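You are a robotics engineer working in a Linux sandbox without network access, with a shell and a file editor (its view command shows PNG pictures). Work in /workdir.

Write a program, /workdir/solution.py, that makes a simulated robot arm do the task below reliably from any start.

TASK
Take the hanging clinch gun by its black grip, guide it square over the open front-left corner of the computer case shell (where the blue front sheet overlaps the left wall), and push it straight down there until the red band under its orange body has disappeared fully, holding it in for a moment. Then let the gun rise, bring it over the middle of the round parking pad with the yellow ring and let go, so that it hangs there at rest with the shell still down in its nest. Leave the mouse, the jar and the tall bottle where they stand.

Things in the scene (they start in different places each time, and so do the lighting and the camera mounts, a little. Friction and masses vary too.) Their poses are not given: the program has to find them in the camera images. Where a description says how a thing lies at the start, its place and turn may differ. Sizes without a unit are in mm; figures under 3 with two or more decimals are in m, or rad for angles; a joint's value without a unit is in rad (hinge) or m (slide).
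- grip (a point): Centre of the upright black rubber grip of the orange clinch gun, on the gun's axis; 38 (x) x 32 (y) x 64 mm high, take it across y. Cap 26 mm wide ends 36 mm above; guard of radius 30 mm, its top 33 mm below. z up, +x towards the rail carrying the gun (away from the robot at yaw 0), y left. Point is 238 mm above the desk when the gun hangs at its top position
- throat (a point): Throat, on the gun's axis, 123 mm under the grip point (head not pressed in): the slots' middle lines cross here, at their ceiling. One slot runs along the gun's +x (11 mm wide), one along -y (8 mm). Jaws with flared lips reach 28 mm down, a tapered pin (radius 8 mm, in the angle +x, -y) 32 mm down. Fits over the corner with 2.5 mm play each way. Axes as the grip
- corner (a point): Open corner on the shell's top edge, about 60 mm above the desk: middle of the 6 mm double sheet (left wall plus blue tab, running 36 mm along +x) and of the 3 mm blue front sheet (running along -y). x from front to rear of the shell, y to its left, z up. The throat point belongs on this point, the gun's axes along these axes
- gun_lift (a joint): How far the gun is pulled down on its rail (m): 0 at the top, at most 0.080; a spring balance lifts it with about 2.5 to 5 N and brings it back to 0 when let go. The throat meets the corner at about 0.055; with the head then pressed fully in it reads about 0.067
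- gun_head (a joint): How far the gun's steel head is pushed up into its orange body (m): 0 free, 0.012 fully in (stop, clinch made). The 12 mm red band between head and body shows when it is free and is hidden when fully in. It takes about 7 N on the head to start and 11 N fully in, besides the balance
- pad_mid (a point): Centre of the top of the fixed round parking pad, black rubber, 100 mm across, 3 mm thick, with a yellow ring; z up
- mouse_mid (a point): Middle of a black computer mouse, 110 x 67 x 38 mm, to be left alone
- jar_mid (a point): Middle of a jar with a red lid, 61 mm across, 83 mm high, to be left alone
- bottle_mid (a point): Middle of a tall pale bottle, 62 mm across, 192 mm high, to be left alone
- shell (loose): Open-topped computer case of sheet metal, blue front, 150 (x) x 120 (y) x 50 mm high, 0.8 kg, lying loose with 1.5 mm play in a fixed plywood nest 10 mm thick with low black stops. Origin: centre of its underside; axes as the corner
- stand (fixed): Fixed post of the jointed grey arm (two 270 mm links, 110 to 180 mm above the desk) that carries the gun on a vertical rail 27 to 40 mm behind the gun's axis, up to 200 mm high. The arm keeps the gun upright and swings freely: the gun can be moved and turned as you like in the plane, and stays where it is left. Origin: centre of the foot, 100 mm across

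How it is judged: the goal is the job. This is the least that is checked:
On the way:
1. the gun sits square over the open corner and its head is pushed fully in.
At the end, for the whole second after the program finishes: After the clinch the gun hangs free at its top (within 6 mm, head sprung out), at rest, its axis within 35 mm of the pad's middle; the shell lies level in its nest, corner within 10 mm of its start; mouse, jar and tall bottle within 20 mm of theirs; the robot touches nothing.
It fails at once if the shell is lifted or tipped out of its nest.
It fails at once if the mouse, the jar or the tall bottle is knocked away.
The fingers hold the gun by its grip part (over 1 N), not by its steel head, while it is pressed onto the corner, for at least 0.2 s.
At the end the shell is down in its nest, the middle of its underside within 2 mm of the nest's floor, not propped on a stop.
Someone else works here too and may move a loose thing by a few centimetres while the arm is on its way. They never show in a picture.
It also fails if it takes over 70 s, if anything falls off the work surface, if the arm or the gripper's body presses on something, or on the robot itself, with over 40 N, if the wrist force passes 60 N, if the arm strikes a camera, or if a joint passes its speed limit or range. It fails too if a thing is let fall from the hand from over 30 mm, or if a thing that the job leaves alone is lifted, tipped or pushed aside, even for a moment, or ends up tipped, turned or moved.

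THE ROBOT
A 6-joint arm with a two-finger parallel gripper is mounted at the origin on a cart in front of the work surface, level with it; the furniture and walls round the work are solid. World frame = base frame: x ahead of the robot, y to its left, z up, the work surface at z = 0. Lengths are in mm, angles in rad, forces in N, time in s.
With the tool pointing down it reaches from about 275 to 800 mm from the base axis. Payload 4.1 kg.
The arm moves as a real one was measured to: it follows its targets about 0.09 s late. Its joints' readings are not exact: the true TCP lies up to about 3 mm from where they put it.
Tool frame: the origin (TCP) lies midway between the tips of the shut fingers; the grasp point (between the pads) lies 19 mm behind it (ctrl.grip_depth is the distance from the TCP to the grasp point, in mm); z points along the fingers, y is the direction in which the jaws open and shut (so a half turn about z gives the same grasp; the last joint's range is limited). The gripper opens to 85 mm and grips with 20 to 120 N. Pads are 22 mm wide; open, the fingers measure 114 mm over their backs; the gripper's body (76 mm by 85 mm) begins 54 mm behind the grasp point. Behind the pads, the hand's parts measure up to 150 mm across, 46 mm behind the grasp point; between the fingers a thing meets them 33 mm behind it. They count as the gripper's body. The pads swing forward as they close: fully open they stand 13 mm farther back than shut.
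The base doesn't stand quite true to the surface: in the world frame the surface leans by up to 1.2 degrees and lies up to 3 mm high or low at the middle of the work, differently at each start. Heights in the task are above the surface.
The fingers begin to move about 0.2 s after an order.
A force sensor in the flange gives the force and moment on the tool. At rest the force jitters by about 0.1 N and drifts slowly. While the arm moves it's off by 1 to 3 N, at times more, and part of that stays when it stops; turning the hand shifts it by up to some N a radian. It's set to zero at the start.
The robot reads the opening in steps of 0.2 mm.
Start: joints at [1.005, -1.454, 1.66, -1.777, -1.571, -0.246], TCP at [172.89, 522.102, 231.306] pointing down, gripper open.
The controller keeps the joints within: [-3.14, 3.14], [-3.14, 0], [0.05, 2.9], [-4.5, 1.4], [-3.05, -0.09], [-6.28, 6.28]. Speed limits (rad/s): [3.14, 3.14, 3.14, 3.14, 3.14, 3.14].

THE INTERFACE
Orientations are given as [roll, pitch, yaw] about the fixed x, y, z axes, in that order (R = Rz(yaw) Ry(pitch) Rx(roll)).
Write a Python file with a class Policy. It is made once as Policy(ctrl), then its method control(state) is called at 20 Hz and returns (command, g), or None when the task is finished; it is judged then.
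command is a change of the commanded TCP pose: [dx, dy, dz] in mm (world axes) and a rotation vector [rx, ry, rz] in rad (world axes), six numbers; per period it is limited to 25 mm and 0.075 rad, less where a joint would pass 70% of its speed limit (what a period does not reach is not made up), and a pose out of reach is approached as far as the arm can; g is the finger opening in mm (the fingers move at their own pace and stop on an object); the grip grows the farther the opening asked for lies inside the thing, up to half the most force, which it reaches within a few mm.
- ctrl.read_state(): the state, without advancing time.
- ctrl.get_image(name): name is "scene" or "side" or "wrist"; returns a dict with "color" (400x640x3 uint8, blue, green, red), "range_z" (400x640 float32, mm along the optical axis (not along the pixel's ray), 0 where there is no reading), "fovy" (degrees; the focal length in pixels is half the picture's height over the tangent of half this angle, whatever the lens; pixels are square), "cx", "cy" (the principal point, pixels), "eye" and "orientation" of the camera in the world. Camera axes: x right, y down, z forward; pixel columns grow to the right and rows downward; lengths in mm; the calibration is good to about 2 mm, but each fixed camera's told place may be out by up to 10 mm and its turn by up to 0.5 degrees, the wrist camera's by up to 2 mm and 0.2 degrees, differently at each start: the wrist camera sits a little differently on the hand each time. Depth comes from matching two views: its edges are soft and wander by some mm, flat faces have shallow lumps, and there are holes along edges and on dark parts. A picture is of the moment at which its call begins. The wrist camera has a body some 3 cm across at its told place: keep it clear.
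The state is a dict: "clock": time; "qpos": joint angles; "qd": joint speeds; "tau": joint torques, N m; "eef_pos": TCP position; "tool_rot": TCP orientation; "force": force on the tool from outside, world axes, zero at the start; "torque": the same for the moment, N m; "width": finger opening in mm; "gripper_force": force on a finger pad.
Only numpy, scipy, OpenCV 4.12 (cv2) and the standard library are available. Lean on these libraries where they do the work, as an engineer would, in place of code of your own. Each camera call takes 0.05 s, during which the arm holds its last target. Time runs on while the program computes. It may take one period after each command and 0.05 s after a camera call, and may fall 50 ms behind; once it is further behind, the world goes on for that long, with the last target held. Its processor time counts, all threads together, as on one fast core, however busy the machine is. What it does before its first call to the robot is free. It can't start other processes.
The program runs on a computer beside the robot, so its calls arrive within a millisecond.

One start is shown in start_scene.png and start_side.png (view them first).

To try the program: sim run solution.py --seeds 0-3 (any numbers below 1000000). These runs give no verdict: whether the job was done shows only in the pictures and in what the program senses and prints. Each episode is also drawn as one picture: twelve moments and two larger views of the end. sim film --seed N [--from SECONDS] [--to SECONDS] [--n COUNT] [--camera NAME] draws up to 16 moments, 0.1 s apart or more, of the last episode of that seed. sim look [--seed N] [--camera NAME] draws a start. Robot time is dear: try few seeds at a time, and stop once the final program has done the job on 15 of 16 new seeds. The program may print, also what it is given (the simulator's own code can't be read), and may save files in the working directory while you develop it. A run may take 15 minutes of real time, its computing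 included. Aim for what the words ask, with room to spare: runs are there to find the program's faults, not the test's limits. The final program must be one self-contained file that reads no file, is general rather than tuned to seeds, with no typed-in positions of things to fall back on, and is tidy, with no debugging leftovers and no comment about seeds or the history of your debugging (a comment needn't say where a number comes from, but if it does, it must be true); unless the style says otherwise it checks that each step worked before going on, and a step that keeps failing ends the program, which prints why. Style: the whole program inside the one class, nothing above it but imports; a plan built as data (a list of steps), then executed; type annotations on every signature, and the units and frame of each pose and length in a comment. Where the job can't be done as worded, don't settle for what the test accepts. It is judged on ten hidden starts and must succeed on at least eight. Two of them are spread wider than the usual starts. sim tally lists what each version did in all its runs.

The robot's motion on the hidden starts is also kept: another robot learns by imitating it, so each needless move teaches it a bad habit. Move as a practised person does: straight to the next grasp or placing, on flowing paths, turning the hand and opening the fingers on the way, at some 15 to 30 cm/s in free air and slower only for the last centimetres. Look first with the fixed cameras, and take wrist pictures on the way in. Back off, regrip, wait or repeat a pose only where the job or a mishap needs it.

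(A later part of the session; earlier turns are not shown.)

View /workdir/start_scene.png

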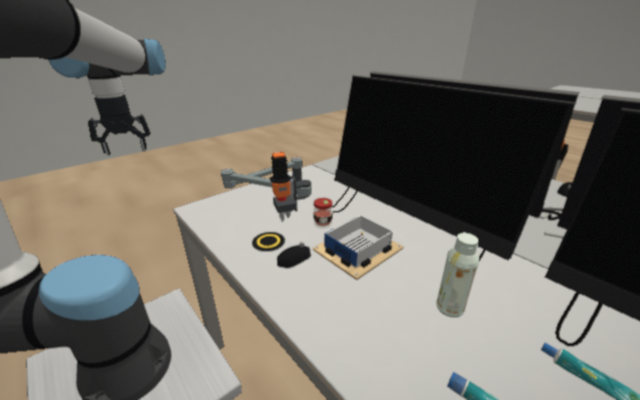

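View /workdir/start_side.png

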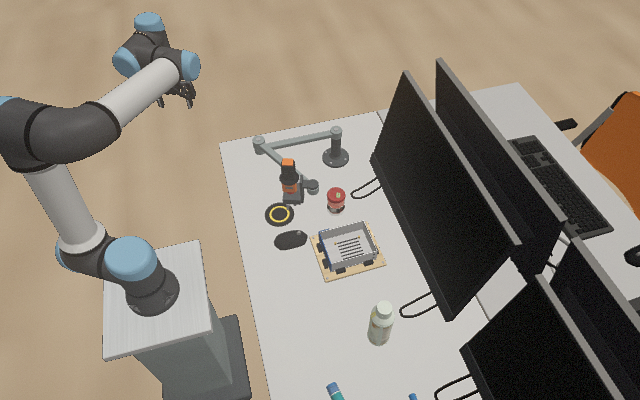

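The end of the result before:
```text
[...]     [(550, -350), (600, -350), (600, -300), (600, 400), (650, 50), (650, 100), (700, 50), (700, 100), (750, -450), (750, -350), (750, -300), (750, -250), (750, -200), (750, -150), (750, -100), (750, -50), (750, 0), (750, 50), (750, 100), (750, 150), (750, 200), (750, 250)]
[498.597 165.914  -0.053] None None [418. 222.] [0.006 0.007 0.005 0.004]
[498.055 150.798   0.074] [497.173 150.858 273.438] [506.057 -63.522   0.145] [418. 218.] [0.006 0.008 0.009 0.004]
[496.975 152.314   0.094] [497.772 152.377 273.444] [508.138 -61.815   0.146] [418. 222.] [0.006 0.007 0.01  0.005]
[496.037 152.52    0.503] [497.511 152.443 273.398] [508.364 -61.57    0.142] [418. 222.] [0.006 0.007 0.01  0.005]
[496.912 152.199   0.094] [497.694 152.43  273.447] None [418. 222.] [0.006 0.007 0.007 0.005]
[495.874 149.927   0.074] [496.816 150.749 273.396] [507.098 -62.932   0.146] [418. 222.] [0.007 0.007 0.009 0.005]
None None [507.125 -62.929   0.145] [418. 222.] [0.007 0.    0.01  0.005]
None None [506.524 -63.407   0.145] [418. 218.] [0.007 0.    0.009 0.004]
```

```bash
cd /workdir; cat > mkdev.sh <<'E'
cat solution.py > dev.py
cat >> dev.py <<'F'

import pickle, os
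Base=Policy
class Tap:
    def __init__(s,c): s.c=c; s.grip_depth=c.grip_depth; s.pics=[]
    def read_state(s): return s.c.read_state()
    def get_image(s,n):
        st=s.c.read_state(); im=s.c.get_image(n); s.pics.append((n,st,im)); return im
class Policy(Base):
    def __init__(s,c):
        s.log=[]; s.ev=[]; super().__init__(Tap(c)); np.set_printoptions(precision=2,suppress=True,linewidth=200)
    def fine_cap(s,v,g):
        r=super().fine_cap(v,g); s.ev.append(('cap',len(s.ctrl.pics)-1,g.copy(),r)); print(f"{s.state['clock']:.2f} cap",g,r,'hand',s.hand()); return r
    def fine_corner(s,v,g):
        r=super().fine_corner(v,g); s.ev.append(('corner',len(s.ctrl.pics)-1,g.copy(),r)); print('     corner',g,r); return r
    def control(s,st):
        r=super().control(st); s.log.append((st,s.pose.copy(),s.top_h,s.opening))
        if r is None:
            print('in_hand',s.in_hand,'pad',s.pad,s.pad_seen_close)
            n='d/r_%d_%d.pkl'%tuple(s.ctrl.pics[0][2]['eye'][:2]*10); print(n)
            pickle.dump((s.log,s.ctrl.pics,s.ev),open('/workdir/'+n,'wb'))
        return r
F
E
cat > lg.py <<'E'
from u import *
import sys
np.set_printoptions(precision=1,suppress=True,linewidth=200)
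log,pics,ev=pickle.load(open(sys.argv[1],'rb')); a,b=map(float,sys.argv[2:4]); pp=None
for st,pose,top,op in log:
    v=0 if pp is None else np.linalg.norm(st['eef_pos']-pp['eef_pos'])/(st['clock']-pp['clock']); pp=st
    if a<=st['clock']<=b: print(f"{st['clock']:.2f}",st['eef_pos'],f"v{v:4.0f} yaw{st['tool_rot'][2]:.2f} cl{top-pose[2]:.1f}",st['force'],st['torque'],f"w{st['width']:.1f} g{st['gripper_force']:.0f}")
E
sh mkdev.sh; sim run dev.py --seeds 0; python3 lg.py d/r_*.pkl 0 30
```

```text
seed 0: ran (12.87 s, 0.07 s of it while the program computed)
  peaks (forces smoothed over 0.04 s; joint_speed as a share of its limit): {'wrist_N': 32.11, 'joint_speed': 0.2}
  printed:
    1.82 cap [497.58 153.23   0.08] [496.86 152.79 273.38] hand [426.54 220.85 304.89   0.26]
    2.22 cap [498.   151.52   0.08] [497.27 151.21 273.43] hand [489.19 158.13 304.71   0.09]
    4.12 cap [498.65  60.1    0.11] [499.18  58.77 270.23] hand [498.75  49.93 228.56   0.11]
         corner [499.93 -65.07   0.16] [505.6  -64.34   0.15]
    4.47 cap [501.98  -5.25   0.13] [502.    -5.37 270.06] hand [502.48 -13.76 228.62   0.13]
         corner [505.6  -64.34   0.15] [505.09 -65.01   0.15]
    7.47 cap [506.2  -65.4    0.15] [505.94 -65.32 207.04] hand [505.61 -63.97 165.12   0.15]
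    Pressed with 29 N, the gun 67.0 mm down.
    11.52 cap [418.19 222.55   0.15] [417.43 222.56 273.48] hand [417.44 223.45 305.03   0.15]
    The gun hangs 0.8 mm from the pad's middle, 0.5 mm down.
    Corner clinched and gun parked.
    in_hand [ 0.37 -1.5 ] pad [418. 222.] True
    d/r_3067_-7179.pkl
seed 0 drawn, picture: /workdir/pics/film_8_0.png
1 run
0.00 [172.9 522.1 231.3] v   0 yaw1.25 cl0.0 [0. 0. 0.] [-0. -0.  0.] w85.3 g0
0.22 [172.9 522.1 231.3] v   0 yaw1.25 cl-0.1 [-0.   0.1 -0. ] [-0.  0.  0.] w85.3 g0
0.27 [172.9 522.1 231.3] v   1 yaw1.25 cl-0.5 [-0.  -0.1 -0.1] [-0. -0. -0.] w85.3 g0
0.32 [173.  522.  231.4] v   3 yaw1.25 cl-1.8 [-0.4  0.   0. ] [0.  0.1 0. ] w85.3 g0
0.37 [173.5 521.3 231.6] v  18 yaw1.25 cl-4.1 [-0.9  0.7 -0.3] [0.1 0.1 0. ] w85.3 g0
0.42 [174.9 519.5 232.6] v  50 yaw1.24 cl-7.5 [-1.4  0.8 -0.9] [0.1 0.1 0. ] w85.3 g0
0.47 [177.8 516.  234.4] v  97 yaw1.23 cl-11.9 [-1.8  1.4 -1.7] [0.1 0.2 0. ] w79.7 g0
0.52 [182.4 510.6 237.3] v 153 yaw1.21 cl-17.1 [-1.1  1.4 -1.7] [ 0.1  0.1 -0. ] w73.1 g0
0.57 [188.6 503.1 241.4] v 211 yaw1.19 cl-22.7 [-0.7  1.9 -2.3] [ 0.1  0.1 -0. ] w66.1 g0
0.62 [196.4 494.  246.4] v 259 yaw1.16 cl-28.3 [-1.  1. -1.] [0.1 0.1 0. ] w64.1 g0
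0.67 [205.1 483.7 252. ] v 293 yaw1.13 cl-34.0 [-0.3  0.8 -0.3] [0. 0. 0.] w63.9 g0
0.72 [214.3 472.8 258. ] v 309 yaw1.09 cl-39.7 [-0.   0.2 -0.9] [ 0. -0. -0.] w63.9 g0
0.77 [223.7 461.7 264. ] v 314 yaw1.06 cl-45.4 [-1.   0.   1.2] [ 0. -0. -0.] w63.9 g0
0.82 [233.  450.5 270. ] v 315 yaw1.02 cl-51.0 [-0.3  0.1  0.4] [ 0. -0. -0.] w63.9 g0
0.87 [242.3 439.4 276. ] v 315 yaw0.98 cl-56.6 [ 0.7 -0.7 -0.9] [-0. -0. -0.] w63.9 g0
0.92 [251.7 428.2 281.9] v 315 yaw0.95 cl-61.8 [ 1.2 -0.7 -1.3] [-0. -0. -0.] w63.9 g0
0.97 [261.  417.  287.8] v 314 yaw0.91 cl-66.2 [ 0.6 -0.8 -1.1] [-0.  -0.1 -0. ] w63.9 g0
1.02 [270.3 405.8 293.4] v 312 yaw0.87 cl-69.6 [ 2.2 -0.4 -0.2] [-0. -0. -0.] w63.9 g0
1.07 [279.7 394.6 298.5] v 309 yaw0.84 cl-71.9 [1.6 0.3 0.3] [-0.  -0.1 -0. ] w63.9 g0
1.12 [289.  383.5 302.6] v 303 yaw0.80 cl-73.2 [ 1.1  0.1 -0.1] [-0.  -0.1 -0. ] w63.9 g0
1.17 [298.4 372.3 305.7] v 298 yaw0.77 cl-73.6 [ 2.1 -0.6 -0.1] [-0.  -0.1 -0. ] w63.9 g0
1.22 [307.7 361.1 307.8] v 294 yaw0.73 cl-73.7 [ 3.3 -0.6 -0.5] [-0.1 -0.1 -0. ] w63.9 g0
1.27 [317.  349.9 308.9] v 292 yaw0.69 cl-73.7 [ 2.  -0.8  0.2] [-0.1 -0.1 -0. ] w63.9 g0
1.32 [326.3 338.7 309.5] v 291 yaw0.66 cl-73.7 [ 1.4 -0.7 -1. ] [-0.  -0.1 -0. ] w63.9 g0
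1.37 [335.6 327.5 309.7] v 291 yaw0.62 cl-73.7 [ 2.3  0.6 -1. ] [-0.1 -0.1 -0. ] w63.9 g0
1.42 [344.9 316.4 309.8] v 291 yaw0.59 cl-73.7 [ 2.2 -1.1 -1. ] [-0.1 -0.1 -0. ] w63.9 g0
1.47 [354.2 305.2 309.9] v 291 yaw0.55 cl-73.7 [ 2.9 -1.5 -0.3] [-0.1 -0.1 -0. ] w63.9 g0
1.52 [363.6 294.  310. ] v 291 yaw0.51 cl-73.7 [ 3.2 -1.  -0.1] [-0.1 -0.1 -0. ] w63.9 g0
1.57 [372.9 282.9 310.1] v 291 yaw0.48 cl-73.7 [ 2.2 -1.7 -0.4] [-0.1 -0.1 -0. ] w63.9 g0
1.62 [382.2 271.7 310.2] v 291 yaw0.44 cl-73.7 [ 3.3 -1.8  0.4] [-0.1 -0.1 -0. ] w63.9 g0
1.67 [391.6 260.5 310.2] v 291 yaw0.41 cl-73.7 [ 3.4 -2.1 -0.3] [-0.1 -0.1 -0. ] w63.9 g0
1.72 [400.9 249.4 310.3] v 291 yaw0.37 cl-73.7 [ 4.1 -1.2 -0.7] [-0.1 -0.1 -0. ] w63.9 g0
1.77 [410.2 238.2 310.3] v 291 yaw0.33 cl-73.7 [ 3.4 -1.5 -1.2] [-0.1 -0.1 -0. ] w63.9 g0
1.82 [419.5 227.  310.3] v 291 yaw0.30 cl-73.7 [ 3.7 -2.5 -1. ] [-0.1 -0.2 -0. ] w63.9 g0
1.92 [433.2 210.4 310.1] v 215 yaw0.24 cl-73.7 [ 3.2 -1.4 -0.3] [ 0.1  0.  -0. ] w63.9 g0
1.97 [439.4 203.  310.3] v 194 yaw0.22 cl-73.7 [ 3.4 -2.1 -0.4] [ 0.  0. -0.] w63.9 g0
2.02 [447.9 193.4 310.4] v 258 yaw0.19 cl-73.7 [ 3.  -2.9 -0.1] [-0.1 -0.1 -0. ] w63.9 g0
2.07 [457.4 183.  310.4] v 280 yaw0.16 cl-73.7 [ 3.7 -4.5 -1.1] [-0.2 -0.1 -0. ] w63.9 g0
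2.12 [467.  173.3 310.5] v 273 yaw0.13 cl-73.7 [ 3.5 -4.5  0.2] [-0.2 -0.2 -0. ] w63.9 g0
2.17 [475.9 164.8 310.6] v 247 yaw0.11 cl-73.7 [ 4.3 -4.5 -0.7] [-0.3 -0.2 -0. ] w63.9 g0
2.22 [483.6 158.1 310.7] v 203 yaw0.10 cl-73.7 [ 3.6 -5.4 -0.6] [-0.3 -0.2 -0. ] w63.9 g0
2.32 [492.  151.3 310.9] v 109 yaw0.08 cl-73.6 [ 4.  -3.5  0. ] [-0.2 -0.2 -0. ] w63.9 g0
2.37 [494.1 149.8 311.1] v  51 yaw0.08 cl-72.9 [ 3.9 -4.3 -1.2] [-0.2 -0.2 -0.1] w63.9 g0
2.42 [495.7 148.5 311.2] v  41 yaw0.08 cl-71.1 [ 4.3 -4.2 -0.8] [-0.2 -0.2 -0. ] w63.9 g0
2.47 [496.5 147.6 310.8] v  25 yaw0.08 cl-67.8 [ 4.3 -3.8  0.1] [-0.2 -0.2 -0. ] w63.9 g0
2.52 [496.7 147.  309.6] v  28 yaw0.08 cl-62.9 [ 4.1 -4.4  0.1] [-0.2 -0.2 -0. ] w63.9 g0
2.57 [496.9 146.8 307.2] v  48 yaw0.08 cl-56.6 [ 4.6 -4.3  0.9] [-0.2 -0.2 -0.1] w63.9 g0
2.62 [496.9 146.8 303.3] v  79 yaw0.08 cl-49.1 [ 4.4 -4.   0.7] [-0.2 -0.1 -0.1] w63.9 g0
2.67 [497.  146.9 297.8] v 109 yaw0.08 cl-40.9 [ 4.  -3.8  0.4] [-0.2 -0.1 -0. ] w63.9 g0
2.72 [497. 147. 291.] v 135 yaw0.08 cl-32.8 [ 4.1 -3.  -0.5] [-0.2 -0.1 -0. ] w63.9 g0
2.77 [497.  147.1 283.4] v 154 yaw0.08 cl-24.6 [ 4.7 -3.  -0.5] [-0.2 -0.1 -0. ] w63.9 g0
2.82 [496.9 147.2 275.3] v 161 yaw0.08 cl-17.1 [ 4.4 -4.1  0.2] [-0.2 -0.1 -0.1] w63.9 g0
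2.87 [496.9 147.4 267.2] v 162 yaw0.08 cl-10.8 [ 3.9 -4.7 -0. ] [-0.2 -0.1 -0. ] w63.9 g0
2.92 [496.9 147.5 259.5] v 155 yaw0.08 cl-5.9 [ 4.9 -3.7 -0.7] [-0.1 -0.2 -0. ] w63.9 g0
2.97 [496.8 147.6 252.5] v 139 yaw0.08 cl-2.6 [ 4.4 -3.6 -0.2] [-0.2 -0.1 -0. ] w63.9 g0
3.02 [496.8 147.6 246.8] v 114 yaw0.08 cl-0.8 [ 3.8 -5.  -0.7] [-0.2 -0.2 -0.1] w63.9 g0
3.07 [496.7 147.7 242.6] v  84 yaw0.08 cl-0.1 [ 5.1 -3.8 -1. ] [-0.2 -0.2 -0.1] w63.9 g0
3.12 [496.7 147.8 239.9] v  54 yaw0.08 cl0.0 [ 4.8 -4.2 -1.2] [-0.2 -0.2 -0. ] w63.9 g0
3.17 [496.8 147.8 238.5] v  27 yaw0.08 cl0.0 [ 4.2 -4.4 -1.2] [-0.2 -0.2 -0.1] w63.9 g0
3.32 [496.9 147.8 237.8] v   5 yaw0.08 cl0.0 [ 4.3 -4.6 -0.1] [-0.2 -0.2 -0. ] w43.4 g0
3.37 [496.9 147.8 237.8] v   0 yaw0.08 cl0.0 [ 4.2 -4.7  0.1] [-0.2 -0.1 -0. ] w35.9 g0
3.42 [496.9 147.8 237.9] v   2 yaw0.08 cl0.0 [ 5.5 -6.6  2.4] [-0.9 -0.5 -0.1] w31.1 g59
3.47 [497.  147.7 238. ] v   3 yaw0.08 cl0.1 [ 3.7 -4.2  2.3] [-0.3 -0.1 -0.1] w31.1 g59
3.52 [497.  147.6 238. ] v   2 yaw0.08 cl0.4 [ 3.7 -3.5  2.5] [-0.2 -0.1 -0. ] w31.1 g59
3.57 [497.  147.1 238. ] v  11 yaw0.08 cl0.9 [ 3.7 -3.   2.9] [-0.  -0.1 -0. ] w31.1 g59
3.62 [497.  145.4 237.8] v  34 yaw0.08 cl1.5 [ 3.6 -2.4  2. ] [ 0.1 -0.1 -0. ] w31.1 g59
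3.67 [497.  142.1 237.3] v  66 yaw0.08 cl2.1 [ 3.7 -1.5  2.6] [ 0.2 -0.1  0. ] w31.1 g59
3.72 [497.1 136.8 236.7] v 106 yaw0.08 cl2.6 [ 3.8 -1.5  2.2] [ 0.2 -0.1 -0. ] w31.1 g59
3.77 [497.2 129.6 236.1] v 145 yaw0.09 cl2.9 [ 4.1 -2.2  3.1] [ 0.1 -0.1 -0. ] w31.1 g59
3.82 [497.4 120.7 235.4] v 179 yaw0.09 cl3.0 [ 5.3 -2.4  2.7] [ 0.  -0.1 -0. ] w31.1 g59
3.87 [497.5 110.6 234.9] v 202 yaw0.09 cl3.0 [ 4.2 -2.6  2. ] [-0.1 -0.1 -0. ] w31.1 g59
3.92 [497.7 100.  234.5] v 213 yaw0.10 cl3.0 [ 4.2 -2.6  1.7] [-0.1 -0.1 -0. ] w31.1 g59
3.97 [497.8  89.2 234.2] v 216 yaw0.10 cl3.0 [ 3.9 -3.2  1.9] [-0.2 -0.1 -0.1] w31.1 g59
4.02 [498.   78.3 234.1] v 217 yaw0.10 cl3.0 [ 3.7 -1.9  2.8] [-0.2 -0.1 -0. ] w31.1 g59
4.07 [498.1  67.5 233.9] v 216 yaw0.11 cl3.0 [ 4.1 -3.3  3.6] [-0.2 -0.1 -0. ] w31.1 g59
4.12 [498.3  56.7 233.8] v 217 yaw0.11 cl4.1 [ 4.9 -4.2  2.7] [-0.2 -0.2 -0.1] w31.1 g59
4.22 [498.4  40.6 233.5] v 161 yaw0.12 cl4.1 [ 4.7 -0.4  2.9] [ 0.5 -0.1  0. ] w31.1 g59
4.27 [498.5  33.6 233.4] v 139 yaw0.12 cl4.1 [ 4.1 -1.2  2.4] [ 0.2 -0.1 -0. ] w31.1 g59
4.32 [498.8  24.  233.3] v 192 yaw0.12 cl4.1 [ 3.6 -2.   2.3] [-0.1 -0.1 -0. ] w31.1 g59
4.37 [499.3  13.7 233.1] v 208 yaw0.13 cl4.1 [ 3.  -2.9  1.9] [-0.2 -0.1 -0. ] w31.1 g59
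4.42 [500.1   3.1 233. ] v 211 yaw0.13 cl4.1 [ 3.4 -2.3  2.5] [-0.2 -0.1 -0. ] w31.1 g59
4.47 [501.1  -7.3 232.8] v 210 yaw0.13 cl4.2 [ 4.2 -2.5  2.4] [-0.2 -0.2 -0. ] w31.1 g59
4.57 [502.6 -23.  232.5] v 157 yaw0.13 cl4.2 [ 4.1 -0.3  2.4] [ 0.4 -0.1  0. ] w31.1 g59
4.62 [503.2 -29.6 232.4] v 133 yaw0.13 cl4.2 [ 3.2 -1.1  2.4] [ 0.2 -0.1  0. ] w31.1 g59
4.67 [503.9 -38.4 232.4] v 178 yaw0.14 cl4.2 [ 4.3 -3.6  1.7] [-0.3 -0.2 -0. ] w31.1 g59
4.72 [504.3 -47.2 232.2] v 176 yaw0.14 cl4.2 [ 4.5 -4.6  3. ] [-0.5 -0.3 -0.1] w31.1 g59
4.77 [504.4 -54.7 232.1] v 151 yaw0.14 cl4.8 [ 3.8 -5.8  2.4] [-0.6 -0.3 -0.1] w31.1 g59
4.82 [504.4 -60.4 232. ] v 114 yaw0.14 cl6.0 [ 4.4 -5.3  2.5] [-0.7 -0.2 -0.1] w31.1 g59
4.87 [504.4 -64.1 231.6] v  75 yaw0.14 cl7.8 [ 4.1 -5.6  3.1] [-0.6 -0.2 -0.1] w31.1 g59
4.92 [504.4 -66.1 230.7] v  43 yaw0.15 cl10.2 [ 4.5 -4.2  3.4] [-0.5 -0.2 -0.1] w31.1 g60
4.97 [504.3 -66.9 229.2] v  33 yaw0.15 cl13.2 [ 3.9 -3.7  3.5] [-0.4 -0.1 -0.1] w31.1 g60
5.02 [504.3 -67.  227.2] v  41 yaw0.15 cl16.7 [ 3.9 -3.7  3.6] [-0.3 -0.2 -0. ] w31.1 g60
5.07 [504.4 -67.  224.6] v  52 yaw0.15 cl19.9 [ 4.3 -4.1  3.8] [-0.3 -0.1 -0.1] w31.1 g60
5.12 [504.4 -67.  221.5] v  63 yaw0.15 cl22.5 [ 3.5 -4.   3.9] [-0.3 -0.2 -0.1] w31.1 g60
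5.17 [504.3 -66.9 218.3] v  64 yaw0.15 cl24.6 [ 3.3 -5.2  3.8] [-0.4 -0.2 -0.1] w31.1 g60
5.22 [504.3 -66.8 215.4] v  58 yaw0.15 cl26.6 [ 4.2 -4.5  4.3] [-0.4 -0.2 -0.1] w31.1 g60
5.27 [504.3 -66.8 212.9] v  48 yaw0.15 cl28.6 [ 4.5 -4.4  4. ] [-0.4 -0.2 -0.1] w31.1 g60
5.32 [504.3 -66.8 210.8] v  42 yaw0.15 cl30.6 [ 4.4 -3.7  3. ] [-0.3 -0.2 -0.1] w31.1 g60
5.37 [504.3 -66.7 208.8] v  40 yaw0.15 cl32.6 [ 4.1 -3.5  4.3] [-0.3 -0.1 -0.1] w31.1 g60
5.42 [504.4 -66.7 206.8] v  39 yaw0.15 cl34.6 [ 3.8 -3.6  3.7] [-0.3 -0.1 -0. ] w31.1 g60
5.47 [504.4 -66.7 204.8] v  40 yaw0.15 cl36.6 [ 3.7 -3.8  4.3] [-0.3 -0.1 -0. ] w31.1 g60
5.52 [504.4 -66.7 202.8] v  40 yaw0.15 cl38.6 [ 3.8 -4.5  4.4] [-0.4 -0.1 -0.1] w31.1 g60
5.57 [504.4 -66.6 200.8] v  40 yaw0.15 cl40.6 [ 3.8 -4.3  4.3] [-0.3 -0.1 -0.1] w31.1 g60
5.62 [504.4 -66.6 198.8] v  40 yaw0.15 cl42.6 [ 3.4 -3.7  4.6] [-0.3 -0.1 -0. ] w31.1 g60
5.67 [504.4 -66.6 196.8] v  40 yaw0.15 cl44.6 [ 4.5 -4.1  4.8] [-0.4 -0.2 -0.1] w31.1 g60
5.72 [504.4 -66.6 194.9] v  40 yaw0.15 cl46.6 [ 4.6 -4.4  4.2] [-0.4 -0.2 -0.1] w31.1 g60
5.77 [504.4 -66.5 192.9] v  40 yaw0.15 cl48.6 [ 4.1 -4.   4.4] [-0.3 -0.1 -0. ] w31.1 g60
5.82 [504.4 -66.5 190.9] v  40 yaw0.15 cl50.6 [ 4.  -3.6  4.5] [-0.3 -0.1 -0. ] w31.1 g60
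5.87 [504.4 -66.5 188.9] v  40 yaw0.15 cl52.6 [ 4.4 -3.9  4.8] [-0.3 -0.2 -0.1] w31.1 g60
5.92 [504.4 -66.4 186.9] v  39 yaw0.15 cl54.6 [ 4.5 -4.6  4.8] [-0.4 -0.1 -0. ] w31.1 g60
5.97 [504.4 -66.4 184.9] v  40 yaw0.15 cl56.6 [ 4.4 -4.5  5.3] [-0.4 -0.1 -0. ] w31.1 g60
6.02 [504.4 -66.4 182.9] v  40 yaw0.15 cl58.3 [ 3.9 -3.4  4.7] [-0.3 -0.1 -0. ] w31.1 g60
6.07 [504.4 -66.4 180.9] v  40 yaw0.15 cl59.8 [ 4.1 -3.4  5.1] [-0.3 -0.1 -0. ] w31.1 g60
6.12 [504.6 -66.4 179.3] v  31 yaw0.15 cl61.1 [ 2.9 -2.9 11.6] [-0.1  0.2 -0. ] w31.1 g61
6.17 [504.7 -66.4 177.9] v  29 yaw0.15 cl62.1 [ 2.8 -3.1 12.7] [-0.1  0.2 -0. ] w31.1 g61
6.22 [504.7 -66.4 176.6] v  27 yaw0.15 cl63.0 [ 3.2 -4.1 13. ] [-0.1  0.2 -0. ] w31.1 g61
6.27 [504.7 -66.3 175.4] v  23 yaw0.15 cl63.8 [ 2.7 -3.9 12.9] [-0.1  0.3 -0. ] w31.1 g61
6.32 [504.7 -66.4 174.5] v  19 yaw0.15 cl64.4 [ 2.6 -3.3 13.7] [-0.1  0.3 -0. ] w31.1 g61
6.37 [504.7 -66.3 173.6] v  16 yaw0.15 cl65.0 [ 2.7 -3.3 14. ] [-0.1  0.4 -0. ] w31.1 g61
6.42 [504.7 -66.3 172.9] v  14 yaw0.15 cl65.4 [ 2.5 -3.2 14.1] [-0.1  0.4 -0. ] w31.1 g61
6.47 [504.8 -66.3 172.4] v  11 yaw0.15 cl65.8 [ 2.3 -3.2 14.9] [-0.1  0.4 -0. ] w31.1 g61
6.52 [504.8 -66.3 171.9] v  10 yaw0.15 cl66.1 [ 2.3 -3.4 14.8] [-0.1  0.4 -0. ] w31.1 g61
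6.57 [504.8 -66.3 171.4] v   8 yaw0.15 cl66.4 [ 2.2 -3.6 14.7] [-0.1  0.4 -0. ] w31.1 g61
6.62 [504.8 -66.3 171.1] v   7 yaw0.15 cl66.7 [ 2.3 -2.9 15.2] [-0.1  0.5 -0. ] w31.1 g61
6.67 [504.8 -66.3 170.8] v   6 yaw0.15 cl67.0 [ 2.4 -3.2 15.2] [-0.   0.5 -0. ] w31.1 g61
6.72 [504.8 -66.3 170.5] v   5 yaw0.15 cl67.3 [ 2.2 -3.1 15.3] [-0.   0.4 -0. ] w31.1 g61
6.77 [504.8 -66.3 170.2] v   6 yaw0.15 cl67.6 [ 2.2 -3.1 15.3] [-0.   0.4 -0. ] w31.1 g61
6.82 [504.8 -66.3 169.9] v   5 yaw0.15 cl67.9 [ 2.1 -2.9 15.2] [-0.   0.5 -0. ] w31.1 g61
6.87 [504.8 -66.3 169.6] v   6 yaw0.15 cl68.2 [ 1.8 -2.7 15.4] [-0.   0.5 -0. ] w31.1 g61
6.92 [504.8 -66.3 169.3] v   6 yaw0.15 cl68.5 [ 1.7 -2.8 15.8] [ 0.   0.5 -0. ] w31.1 g61
6.97 [504.8 -66.3 169. ] v   6 yaw0.15 cl68.8 [ 1.5 -2.9 15.8] [ 0.   0.5 -0. ] w31.1 g61
7.02 [504.8 -66.3 168.7] v   5 yaw0.15 cl69.1 [ 0.9 -2.5 19.4] [ 0.1  0.8 -0. ] w31.1 g61
7.07 [504.9 -66.3 168.7] v   3 yaw0.15 cl69.4 [ 0.9 -2.5 22.3] [ 0.2  0.8 -0. ] w31.1 g62
7.12 [505.1 -66.3 168.6] v   3 yaw0.15 cl69.7 [ 0.3 -2.2 25.8] [ 0.3  1.  -0. ] w31.1 g62
7.17 [505.2 -66.4 168.5] v   3 yaw0.15 cl69.7 [-0.1 -1.8 29.5] [ 0.4  1.2 -0. ] w31.1 g63
7.22 [505.3 -66.4 168.5] v   2 yaw0.15 cl69.7 [-0.6 -1.7 31.7] [ 0.5  1.3 -0. ] w31.1 g63
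7.27 [505.3 -66.4 168.5] v   1 yaw0.15 cl69.7 [-0.7 -1.7 31.8] [ 0.5  1.4 -0. ] w31.1 g63
7.32 [505.3 -66.4 168.5] v   0 yaw0.15 cl69.7 [-0.4 -1.9 31.7] [ 0.5  1.4 -0. ] w31.1 g63
7.37 [505.3 -66.4 168.5] v   0 yaw0.15 cl69.7 [-0.5 -1.6 31.5] [ 0.5  1.4 -0. ] w31.1 g63
7.42 [505.3 -66.4 168.5] v   0 yaw0.15 cl69.7 [-0.5 -1.7 31.4] [ 0.5  1.4 -0. ] w31.1 g63
7.47 [505.3 -66.4 168.5] v   1 yaw0.15 cl69.7 [-0.3 -2.1 31.7] [ 0.5  1.4 -0. ] w31.1 g63
7.57 [505.3 -66.4 168.5] v   0 yaw0.15 cl69.7 [-0.3 -1.9 31.7] [ 0.5  1.4 -0. ] w31.1 g63
7.62 [505.3 -66.4 168.5] v   0 yaw0.15 cl69.7 [-0.4 -1.7 31.8] [0.5 1.4 0. ] w31.1 g63
7.67 [505.4 -66.4 168.5] v   0 yaw0.15 cl69.7 [-0.2 -1.7 31.3] [ 0.5  1.3 -0. ] w31.1 g63
7.72 [505.3 -66.4 168.5] v   0 yaw0.15 cl69.7 [-0.  -1.7 31.7] [ 0.5  1.4 -0. ] w31.1 g63
7.77 [505.3 -66.4 168.5] v   0 yaw0.15 cl69.7 [-0.2 -1.9 31.6] [0.5 1.4 0. ] w31.1 g63
7.82 [505.3 -66.4 168.5] v   0 yaw0.15 cl69.2 [-0.3 -1.6 31.6] [0.5 1.4 0. ] w31.1 g63
7.87 [505.3 -66.4 168.5] v   0 yaw0.15 cl68.8 [-0.3 -1.9 31.4] [ 0.5  1.4 -0. ] w31.1 g63
7.92 [505.3 -66.4 168.5] v   1 yaw0.15 cl67.6 [ 0.4 -1.6 29.5] [ 0.4  1.2 -0. ] w31.1 g63
7.97 [505.2 -66.4 168.6] v   3 yaw0.15 cl65.3 [ 2.9 -3.1 21.3] [ 0.   0.4 -0. ] w31.1 g62
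8.02 [505.1 -66.4 169. ] v   9 yaw0.15 cl62.0 [ 5.8 -4.2 14.5] [-0.3 -0.4 -0. ] w31.1 g61
8.07 [505.  -66.4 170.4] v  29 yaw0.15 cl57.7 [ 5.8 -3.8 13.4] [-0.4 -0.5 -0.1] w31.1 g61
8.12 [504.9 -66.4 173. ] v  51 yaw0.15 cl52.7 [ 5.6 -4.1 12.1] [-0.4 -0.4 -0.1] w31.1 g61
8.17 [504.8 -66.5 176.6] v  72 yaw0.15 cl47.2 [ 4.9 -4.4 10.5] [-0.4 -0.4 -0.1] w31.1 g60
8.22 [504.7 -66.5 181. ] v  88 yaw0.15 cl41.7 [ 5.3 -4.4  5.8] [-0.5 -0.5 -0.1] w31.1 g60
8.27 [504.4 -66.4 185.7] v  94 yaw0.15 cl36.1 [ 3.6 -3.5  1.8] [-0.4 -0.1 -0.1] w31.1 g60
8.32 [504.3 -66.5 190.9] v 105 yaw0.15 cl30.6 [ 3.8 -3.8  2.4] [-0.4 -0.2 -0.1] w31.1 g60
8.37 [504.3 -66.6 196.4] v 109 yaw0.15 cl25.1 [ 4.  -4.5  1.6] [-0.4 -0.2 -0.1] w31.1 g60
8.42 [504.3 -66.6 201.9] v 110 yaw0.15 cl19.6 [ 3.6 -3.6  2.1] [-0.3 -0.2 -0.1] w31.1 g60
8.47 [504.3 -66.7 207.4] v 110 yaw0.15 cl14.6 [ 4.1 -3.7  1.5] [-0.3 -0.2 -0. ] w31.1 g60
8.52 [504.3 -66.8 212.8] v 110 yaw0.15 cl10.3 [ 3.8 -3.4  1.6] [-0.3 -0.2 -0.1] w31.1 g60
8.57 [504.3 -66.8 218.1] v 104 yaw0.15 cl7.0 [ 4.4 -3.5  1.7] [-0.3 -0.2 -0. ] w31.1 g60
8.62 [504.3 -66.9 222.8] v  94 yaw0.15 cl4.7 [ 4.  -4.8  1.7] [-0.3 -0.1 -0. ] w31.1 g60
8.67 [504.3 -66.8 226.6] v  77 yaw0.15 cl3.5 [ 3.7 -4.8  1.9] [-0.5 -0.1 -0.1] w31.1 g60
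8.72 [504.1 -66.3 229.4] v  58 yaw0.15 cl3.1 [ 4.6 -5.6  2.9] [-0.7 -0.2 -0.1] w31.1 g60
8.77 [503.6 -64.8 231.3] v  50 yaw0.15 cl3.0 [ 5.3 -6.1  2.2] [-0.8 -0.2 -0.1] w31.1 g60
8.82 [502.6 -61.5 232.3] v  70 yaw0.15 cl3.0 [ 4.3 -5.9  1.9] [-0.9 -0.2 -0.1] w31.1 g60
8.87 [501.  -56.3 232.7] v 109 yaw0.15 cl3.0 [ 4.4 -6.5  1.9] [-0.9 -0.3 -0.1] w31.1 g60
8.92 [498.8 -49.2 232.9] v 149 yaw0.15 cl3.0 [ 4.2 -6.7  3. ] [-0.9 -0.2 -0.1] w31.1 g60
8.97 [496.2 -40.5 233. ] v 183 yaw0.15 cl3.0 [ 3.9 -7.1  3. ] [-0.8 -0.2 -0.1] w31.1 g60
9.02 [493.2 -30.5 233.2] v 208 yaw0.15 cl3.0 [ 3.5 -5.3  2.3] [-0.6 -0.1 -0.1] w31.1 g60
9.07 [490.  -20.  233.3] v 219 yaw0.15 cl3.0 [ 3.4 -5.8  2.8] [-0.6 -0.2 -0.1] w31.1 g60
9.12 [486.8  -9.4 233.5] v 222 yaw0.15 cl3.0 [ 3.6 -5.2  2.9] [-0.5 -0.1 -0.1] w31.1 g60
9.17 [483.6   1.2 233.7] v 223 yaw0.15 cl3.0 [ 4.3 -4.7  2.3] [-0.5 -0.1 -0.1] w31.1 g60
9.22 [480.4  11.9 233.8] v 223 yaw0.15 cl3.0 [ 3.4 -5.3  1.8] [-0.5 -0.1 -0. ] w31.1 g60
9.27 [477.2  22.5 234. ] v 222 yaw0.15 cl3.0 [ 4.6 -4.3  3. ] [-0.4 -0.1 -0.1] w31.1 g60
9.32 [473.9  33.2 234.1] v 222 yaw0.15 cl3.0 [ 4.1 -4.1  2.3] [-0.4 -0.1 -0.1] w31.1 g60
9.37 [470.7  43.8 234.3] v 222 yaw0.15 cl3.0 [ 4.3 -4.3  1.9] [-0.4 -0.1 -0.1] w31.1 g60
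9.42 [467.5  54.4 234.4] v 222 yaw0.15 cl3.0 [ 4.1 -5.1  2.6] [-0.5 -0.1 -0.1] w31.1 g60
9.47 [464.3  65.1 234.6] v 222 yaw0.15 cl3.0 [ 4.9 -5.3  2.3] [-0.4 -0.1 -0.1] w31.1 g60
9.52 [461.1  75.7 234.7] v 222 yaw0.15 cl3.0 [ 3.7 -4.6  2. ] [-0.4 -0.1 -0.1] w31.1 g60
9.57 [457.9  86.3 234.9] v 222 yaw0.15 cl3.0 [ 4.2 -4.6  2.9] [-0.4 -0.1 -0.1] w31.1 g60
9.62 [454.6  97.  235.1] v 223 yaw0.15 cl3.0 [ 5.5 -4.7  2.8] [-0.4 -0.2 -0.1] w31.1 g60
9.67 [451.4 107.6 235.2] v 222 yaw0.15 cl3.0 [ 4.  -5.5  3.3] [-0.4 -0.1 -0.1] w31.1 g60
9.72 [448.2 118.2 235.3] v 222 yaw0.15 cl3.0 [ 3.7 -4.7  1.7] [-0.4 -0.2 -0.1] w31.1 g60
9.77 [444.9 128.9 235.5] v 222 yaw0.15 cl3.0 [ 3.4 -4.2  2.8] [-0.4 -0.1 -0.1] w31.1 g60
9.82 [441.7 139.5 235.6] v 222 yaw0.15 cl3.0 [ 4.8 -4.1  2.3] [-0.4 -0.2 -0.1] w31.1 g60
9.87 [438.5 150.1 235.8] v 222 yaw0.15 cl3.0 [ 3.7 -4.6  1.8] [-0.4 -0.1 -0.1] w31.1 g60
9.92 [435.2 160.7 235.9] v 222 yaw0.15 cl3.0 [ 4.3 -4.2  2.6] [-0.4 -0.1 -0.1] w31.1 g60
9.97 [432.  171.4 236.1] v 222 yaw0.15 cl3.0 [ 2.8 -4.6  1.6] [-0.4 -0.1 -0.1] w31.1 g60
10.02 [428.8 181.9 236.2] v 220 yaw0.15 cl3.0 [ 3.1 -3.2  1.6] [-0.3 -0.1 -0.1] w31.1 g60
10.07 [425.8 191.9 236.4] v 210 yaw0.15 cl3.0 [ 4.3 -2.8  1.9] [-0.1 -0.1 -0.1] w31.1 g60
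10.12 [423.  200.9 236.5] v 187 yaw0.15 cl3.0 [ 4.8 -2.4  1.6] [-0.  -0.  -0.1] w31.1 g60
10.17 [420.7 208.3 236.6] v 154 yaw0.15 cl3.0 [ 3.4 -1.5  2. ] [ 0.1 -0.  -0.1] w31.1 g60
10.22 [419.  213.7 236.7] v 114 yaw0.15 cl3.0 [ 3.  -2.3  2.3] [ 0.1 -0.  -0. ] w31.1 g60
10.27 [418.  217.3 236.8] v  74 yaw0.15 cl3.0 [ 3.4 -2.7  2.2] [ 0.  -0.  -0.1] w31.1 g60
10.32 [417.4 219.1 236.8] v  39 yaw0.15 cl3.0 [ 3.8 -3.5  2.7] [-0.1 -0.1 -0. ] w31.1 g60
10.37 [417.2 219.9 236.8] v  15 yaw0.15 cl3.0 [ 3.7 -3.9  3. ] [-0.2 -0.1 -0.1] w31.1 g60
10.42 [417.1 220.  236.8] v   4 yaw0.15 cl3.0 [ 4.  -4.1  3.1] [-0.3 -0.1 -0.1] w31.1 g60
10.47 [417.1 220.1 236.8] v   1 yaw0.15 cl3.0 [ 4.3 -3.9  3. ] [-0.3 -0.1 -0. ] w31.1 g60
10.52 [417.1 220.1 236.7] v   3 yaw0.15 cl3.0 [ 3.9 -3.8 -0.1] [-0.2 -0.1 -0.1] w37.1 g0
10.57 [417.  220.  236.6] v   2 yaw0.15 cl2.9 [ 3.8 -4.1  0. ] [-0.2 -0.1 -0.1] w44.4 g0
10.62 [417.  220.  236.6] v   0 yaw0.15 cl2.2 [ 3.9 -3.9  0.3] [-0.2 -0.1 -0. ] w51.9 g0
10.67 [417.  220.  236.6] v   1 yaw0.15 cl0.3 [ 4.2 -3.9  0. ] [-0.2 -0.1 -0. ] w59.2 g0
10.72 [417.  220.  237.1] v   9 yaw0.15 cl-3.1 [ 4.  -4.   0.3] [-0.2 -0.1 -0. ] w63.8 g0
10.77 [416.9 220.  238.4] v  26 yaw0.15 cl-8.1 [ 3.5 -3.7 -0.5] [-0.2 -0.1 -0. ] w63.9 g0
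10.82 [416.9 219.9 241. ] v  51 yaw0.15 cl-14.7 [ 3.8 -4.2 -0.8] [-0.1 -0.1 -0.1] w63.9 g0
10.87 [416.9 219.9 245.1] v  82 yaw0.15 cl-22.4 [ 3.4 -3.9 -1.1] [-0.2 -0.1 -0. ] w63.9 g0
10.92 [416.9 219.8 250.7] v 113 yaw0.15 cl-30.7 [ 4.7 -3.8 -1.7] [-0.1 -0.1 -0. ] w63.9 g0
10.97 [416.9 219.7 257.7] v 140 yaw0.15 cl-39.2 [ 4.6 -3.5 -1.2] [-0.2 -0.2 -0. ] w63.9 g0
11.02 [417.  219.6 265.6] v 157 yaw0.15 cl-47.5 [ 4.3 -4.2 -0.6] [-0.2 -0.1 -0. ] w63.9 g0
11.07 [417.  219.5 273.9] v 167 yaw0.15 cl-55.3 [ 4.1 -3.6 -1. ] [-0.2 -0.1 -0. ] w63.9 g0
11.12 [417.  219.4 282.2] v 167 yaw0.15 cl-61.8 [ 3.2 -4.5 -0.8] [-0.2 -0.1 -0. ] w63.9 g0
11.17 [417.1 219.3 290.2] v 160 yaw0.15 cl-66.9 [ 3.1 -3.6 -0.6] [-0.2 -0.1 -0.1] w63.9 g0
11.22 [417.1 219.2 297.4] v 143 yaw0.15 cl-70.3 [ 3.1 -3.3 -1.1] [-0.2 -0.1 -0. ] w63.9 g0
11.27 [417.1 219.1 303.2] v 117 yaw0.15 cl-72.1 [ 3.2 -3.7  0.6] [-0.2 -0.1 -0. ] w63.9 g0
11.32 [417.1 219.  307.6] v  87 yaw0.15 cl-72.8 [ 3.7 -4.2  0.1] [-0.2 -0.2 -0.1] w63.9 g0
11.37 [417.1 219.  310.4] v  56 yaw0.15 cl-72.9 [ 3.4 -3.8  0.3] [-0.2 -0.1 -0. ] w63.9 g0
11.42 [417.  218.9 311.8] v  29 yaw0.15 cl-72.9 [ 3.9 -4.1 -0.3] [-0.1 -0.1 -0.1] w63.9 g0
11.47 [417.  218.9 312.4] v  11 yaw0.15 cl-72.9 [ 3.8 -3.6 -0.8] [-0.2 -0.1 -0. ] w63.9 g0
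11.52 [416.9 218.9 312.5] v   3 yaw0.15 cl-72.9 [ 4.  -3.5 -0.6] [-0.1 -0.1 -0. ] w63.9 g0
```

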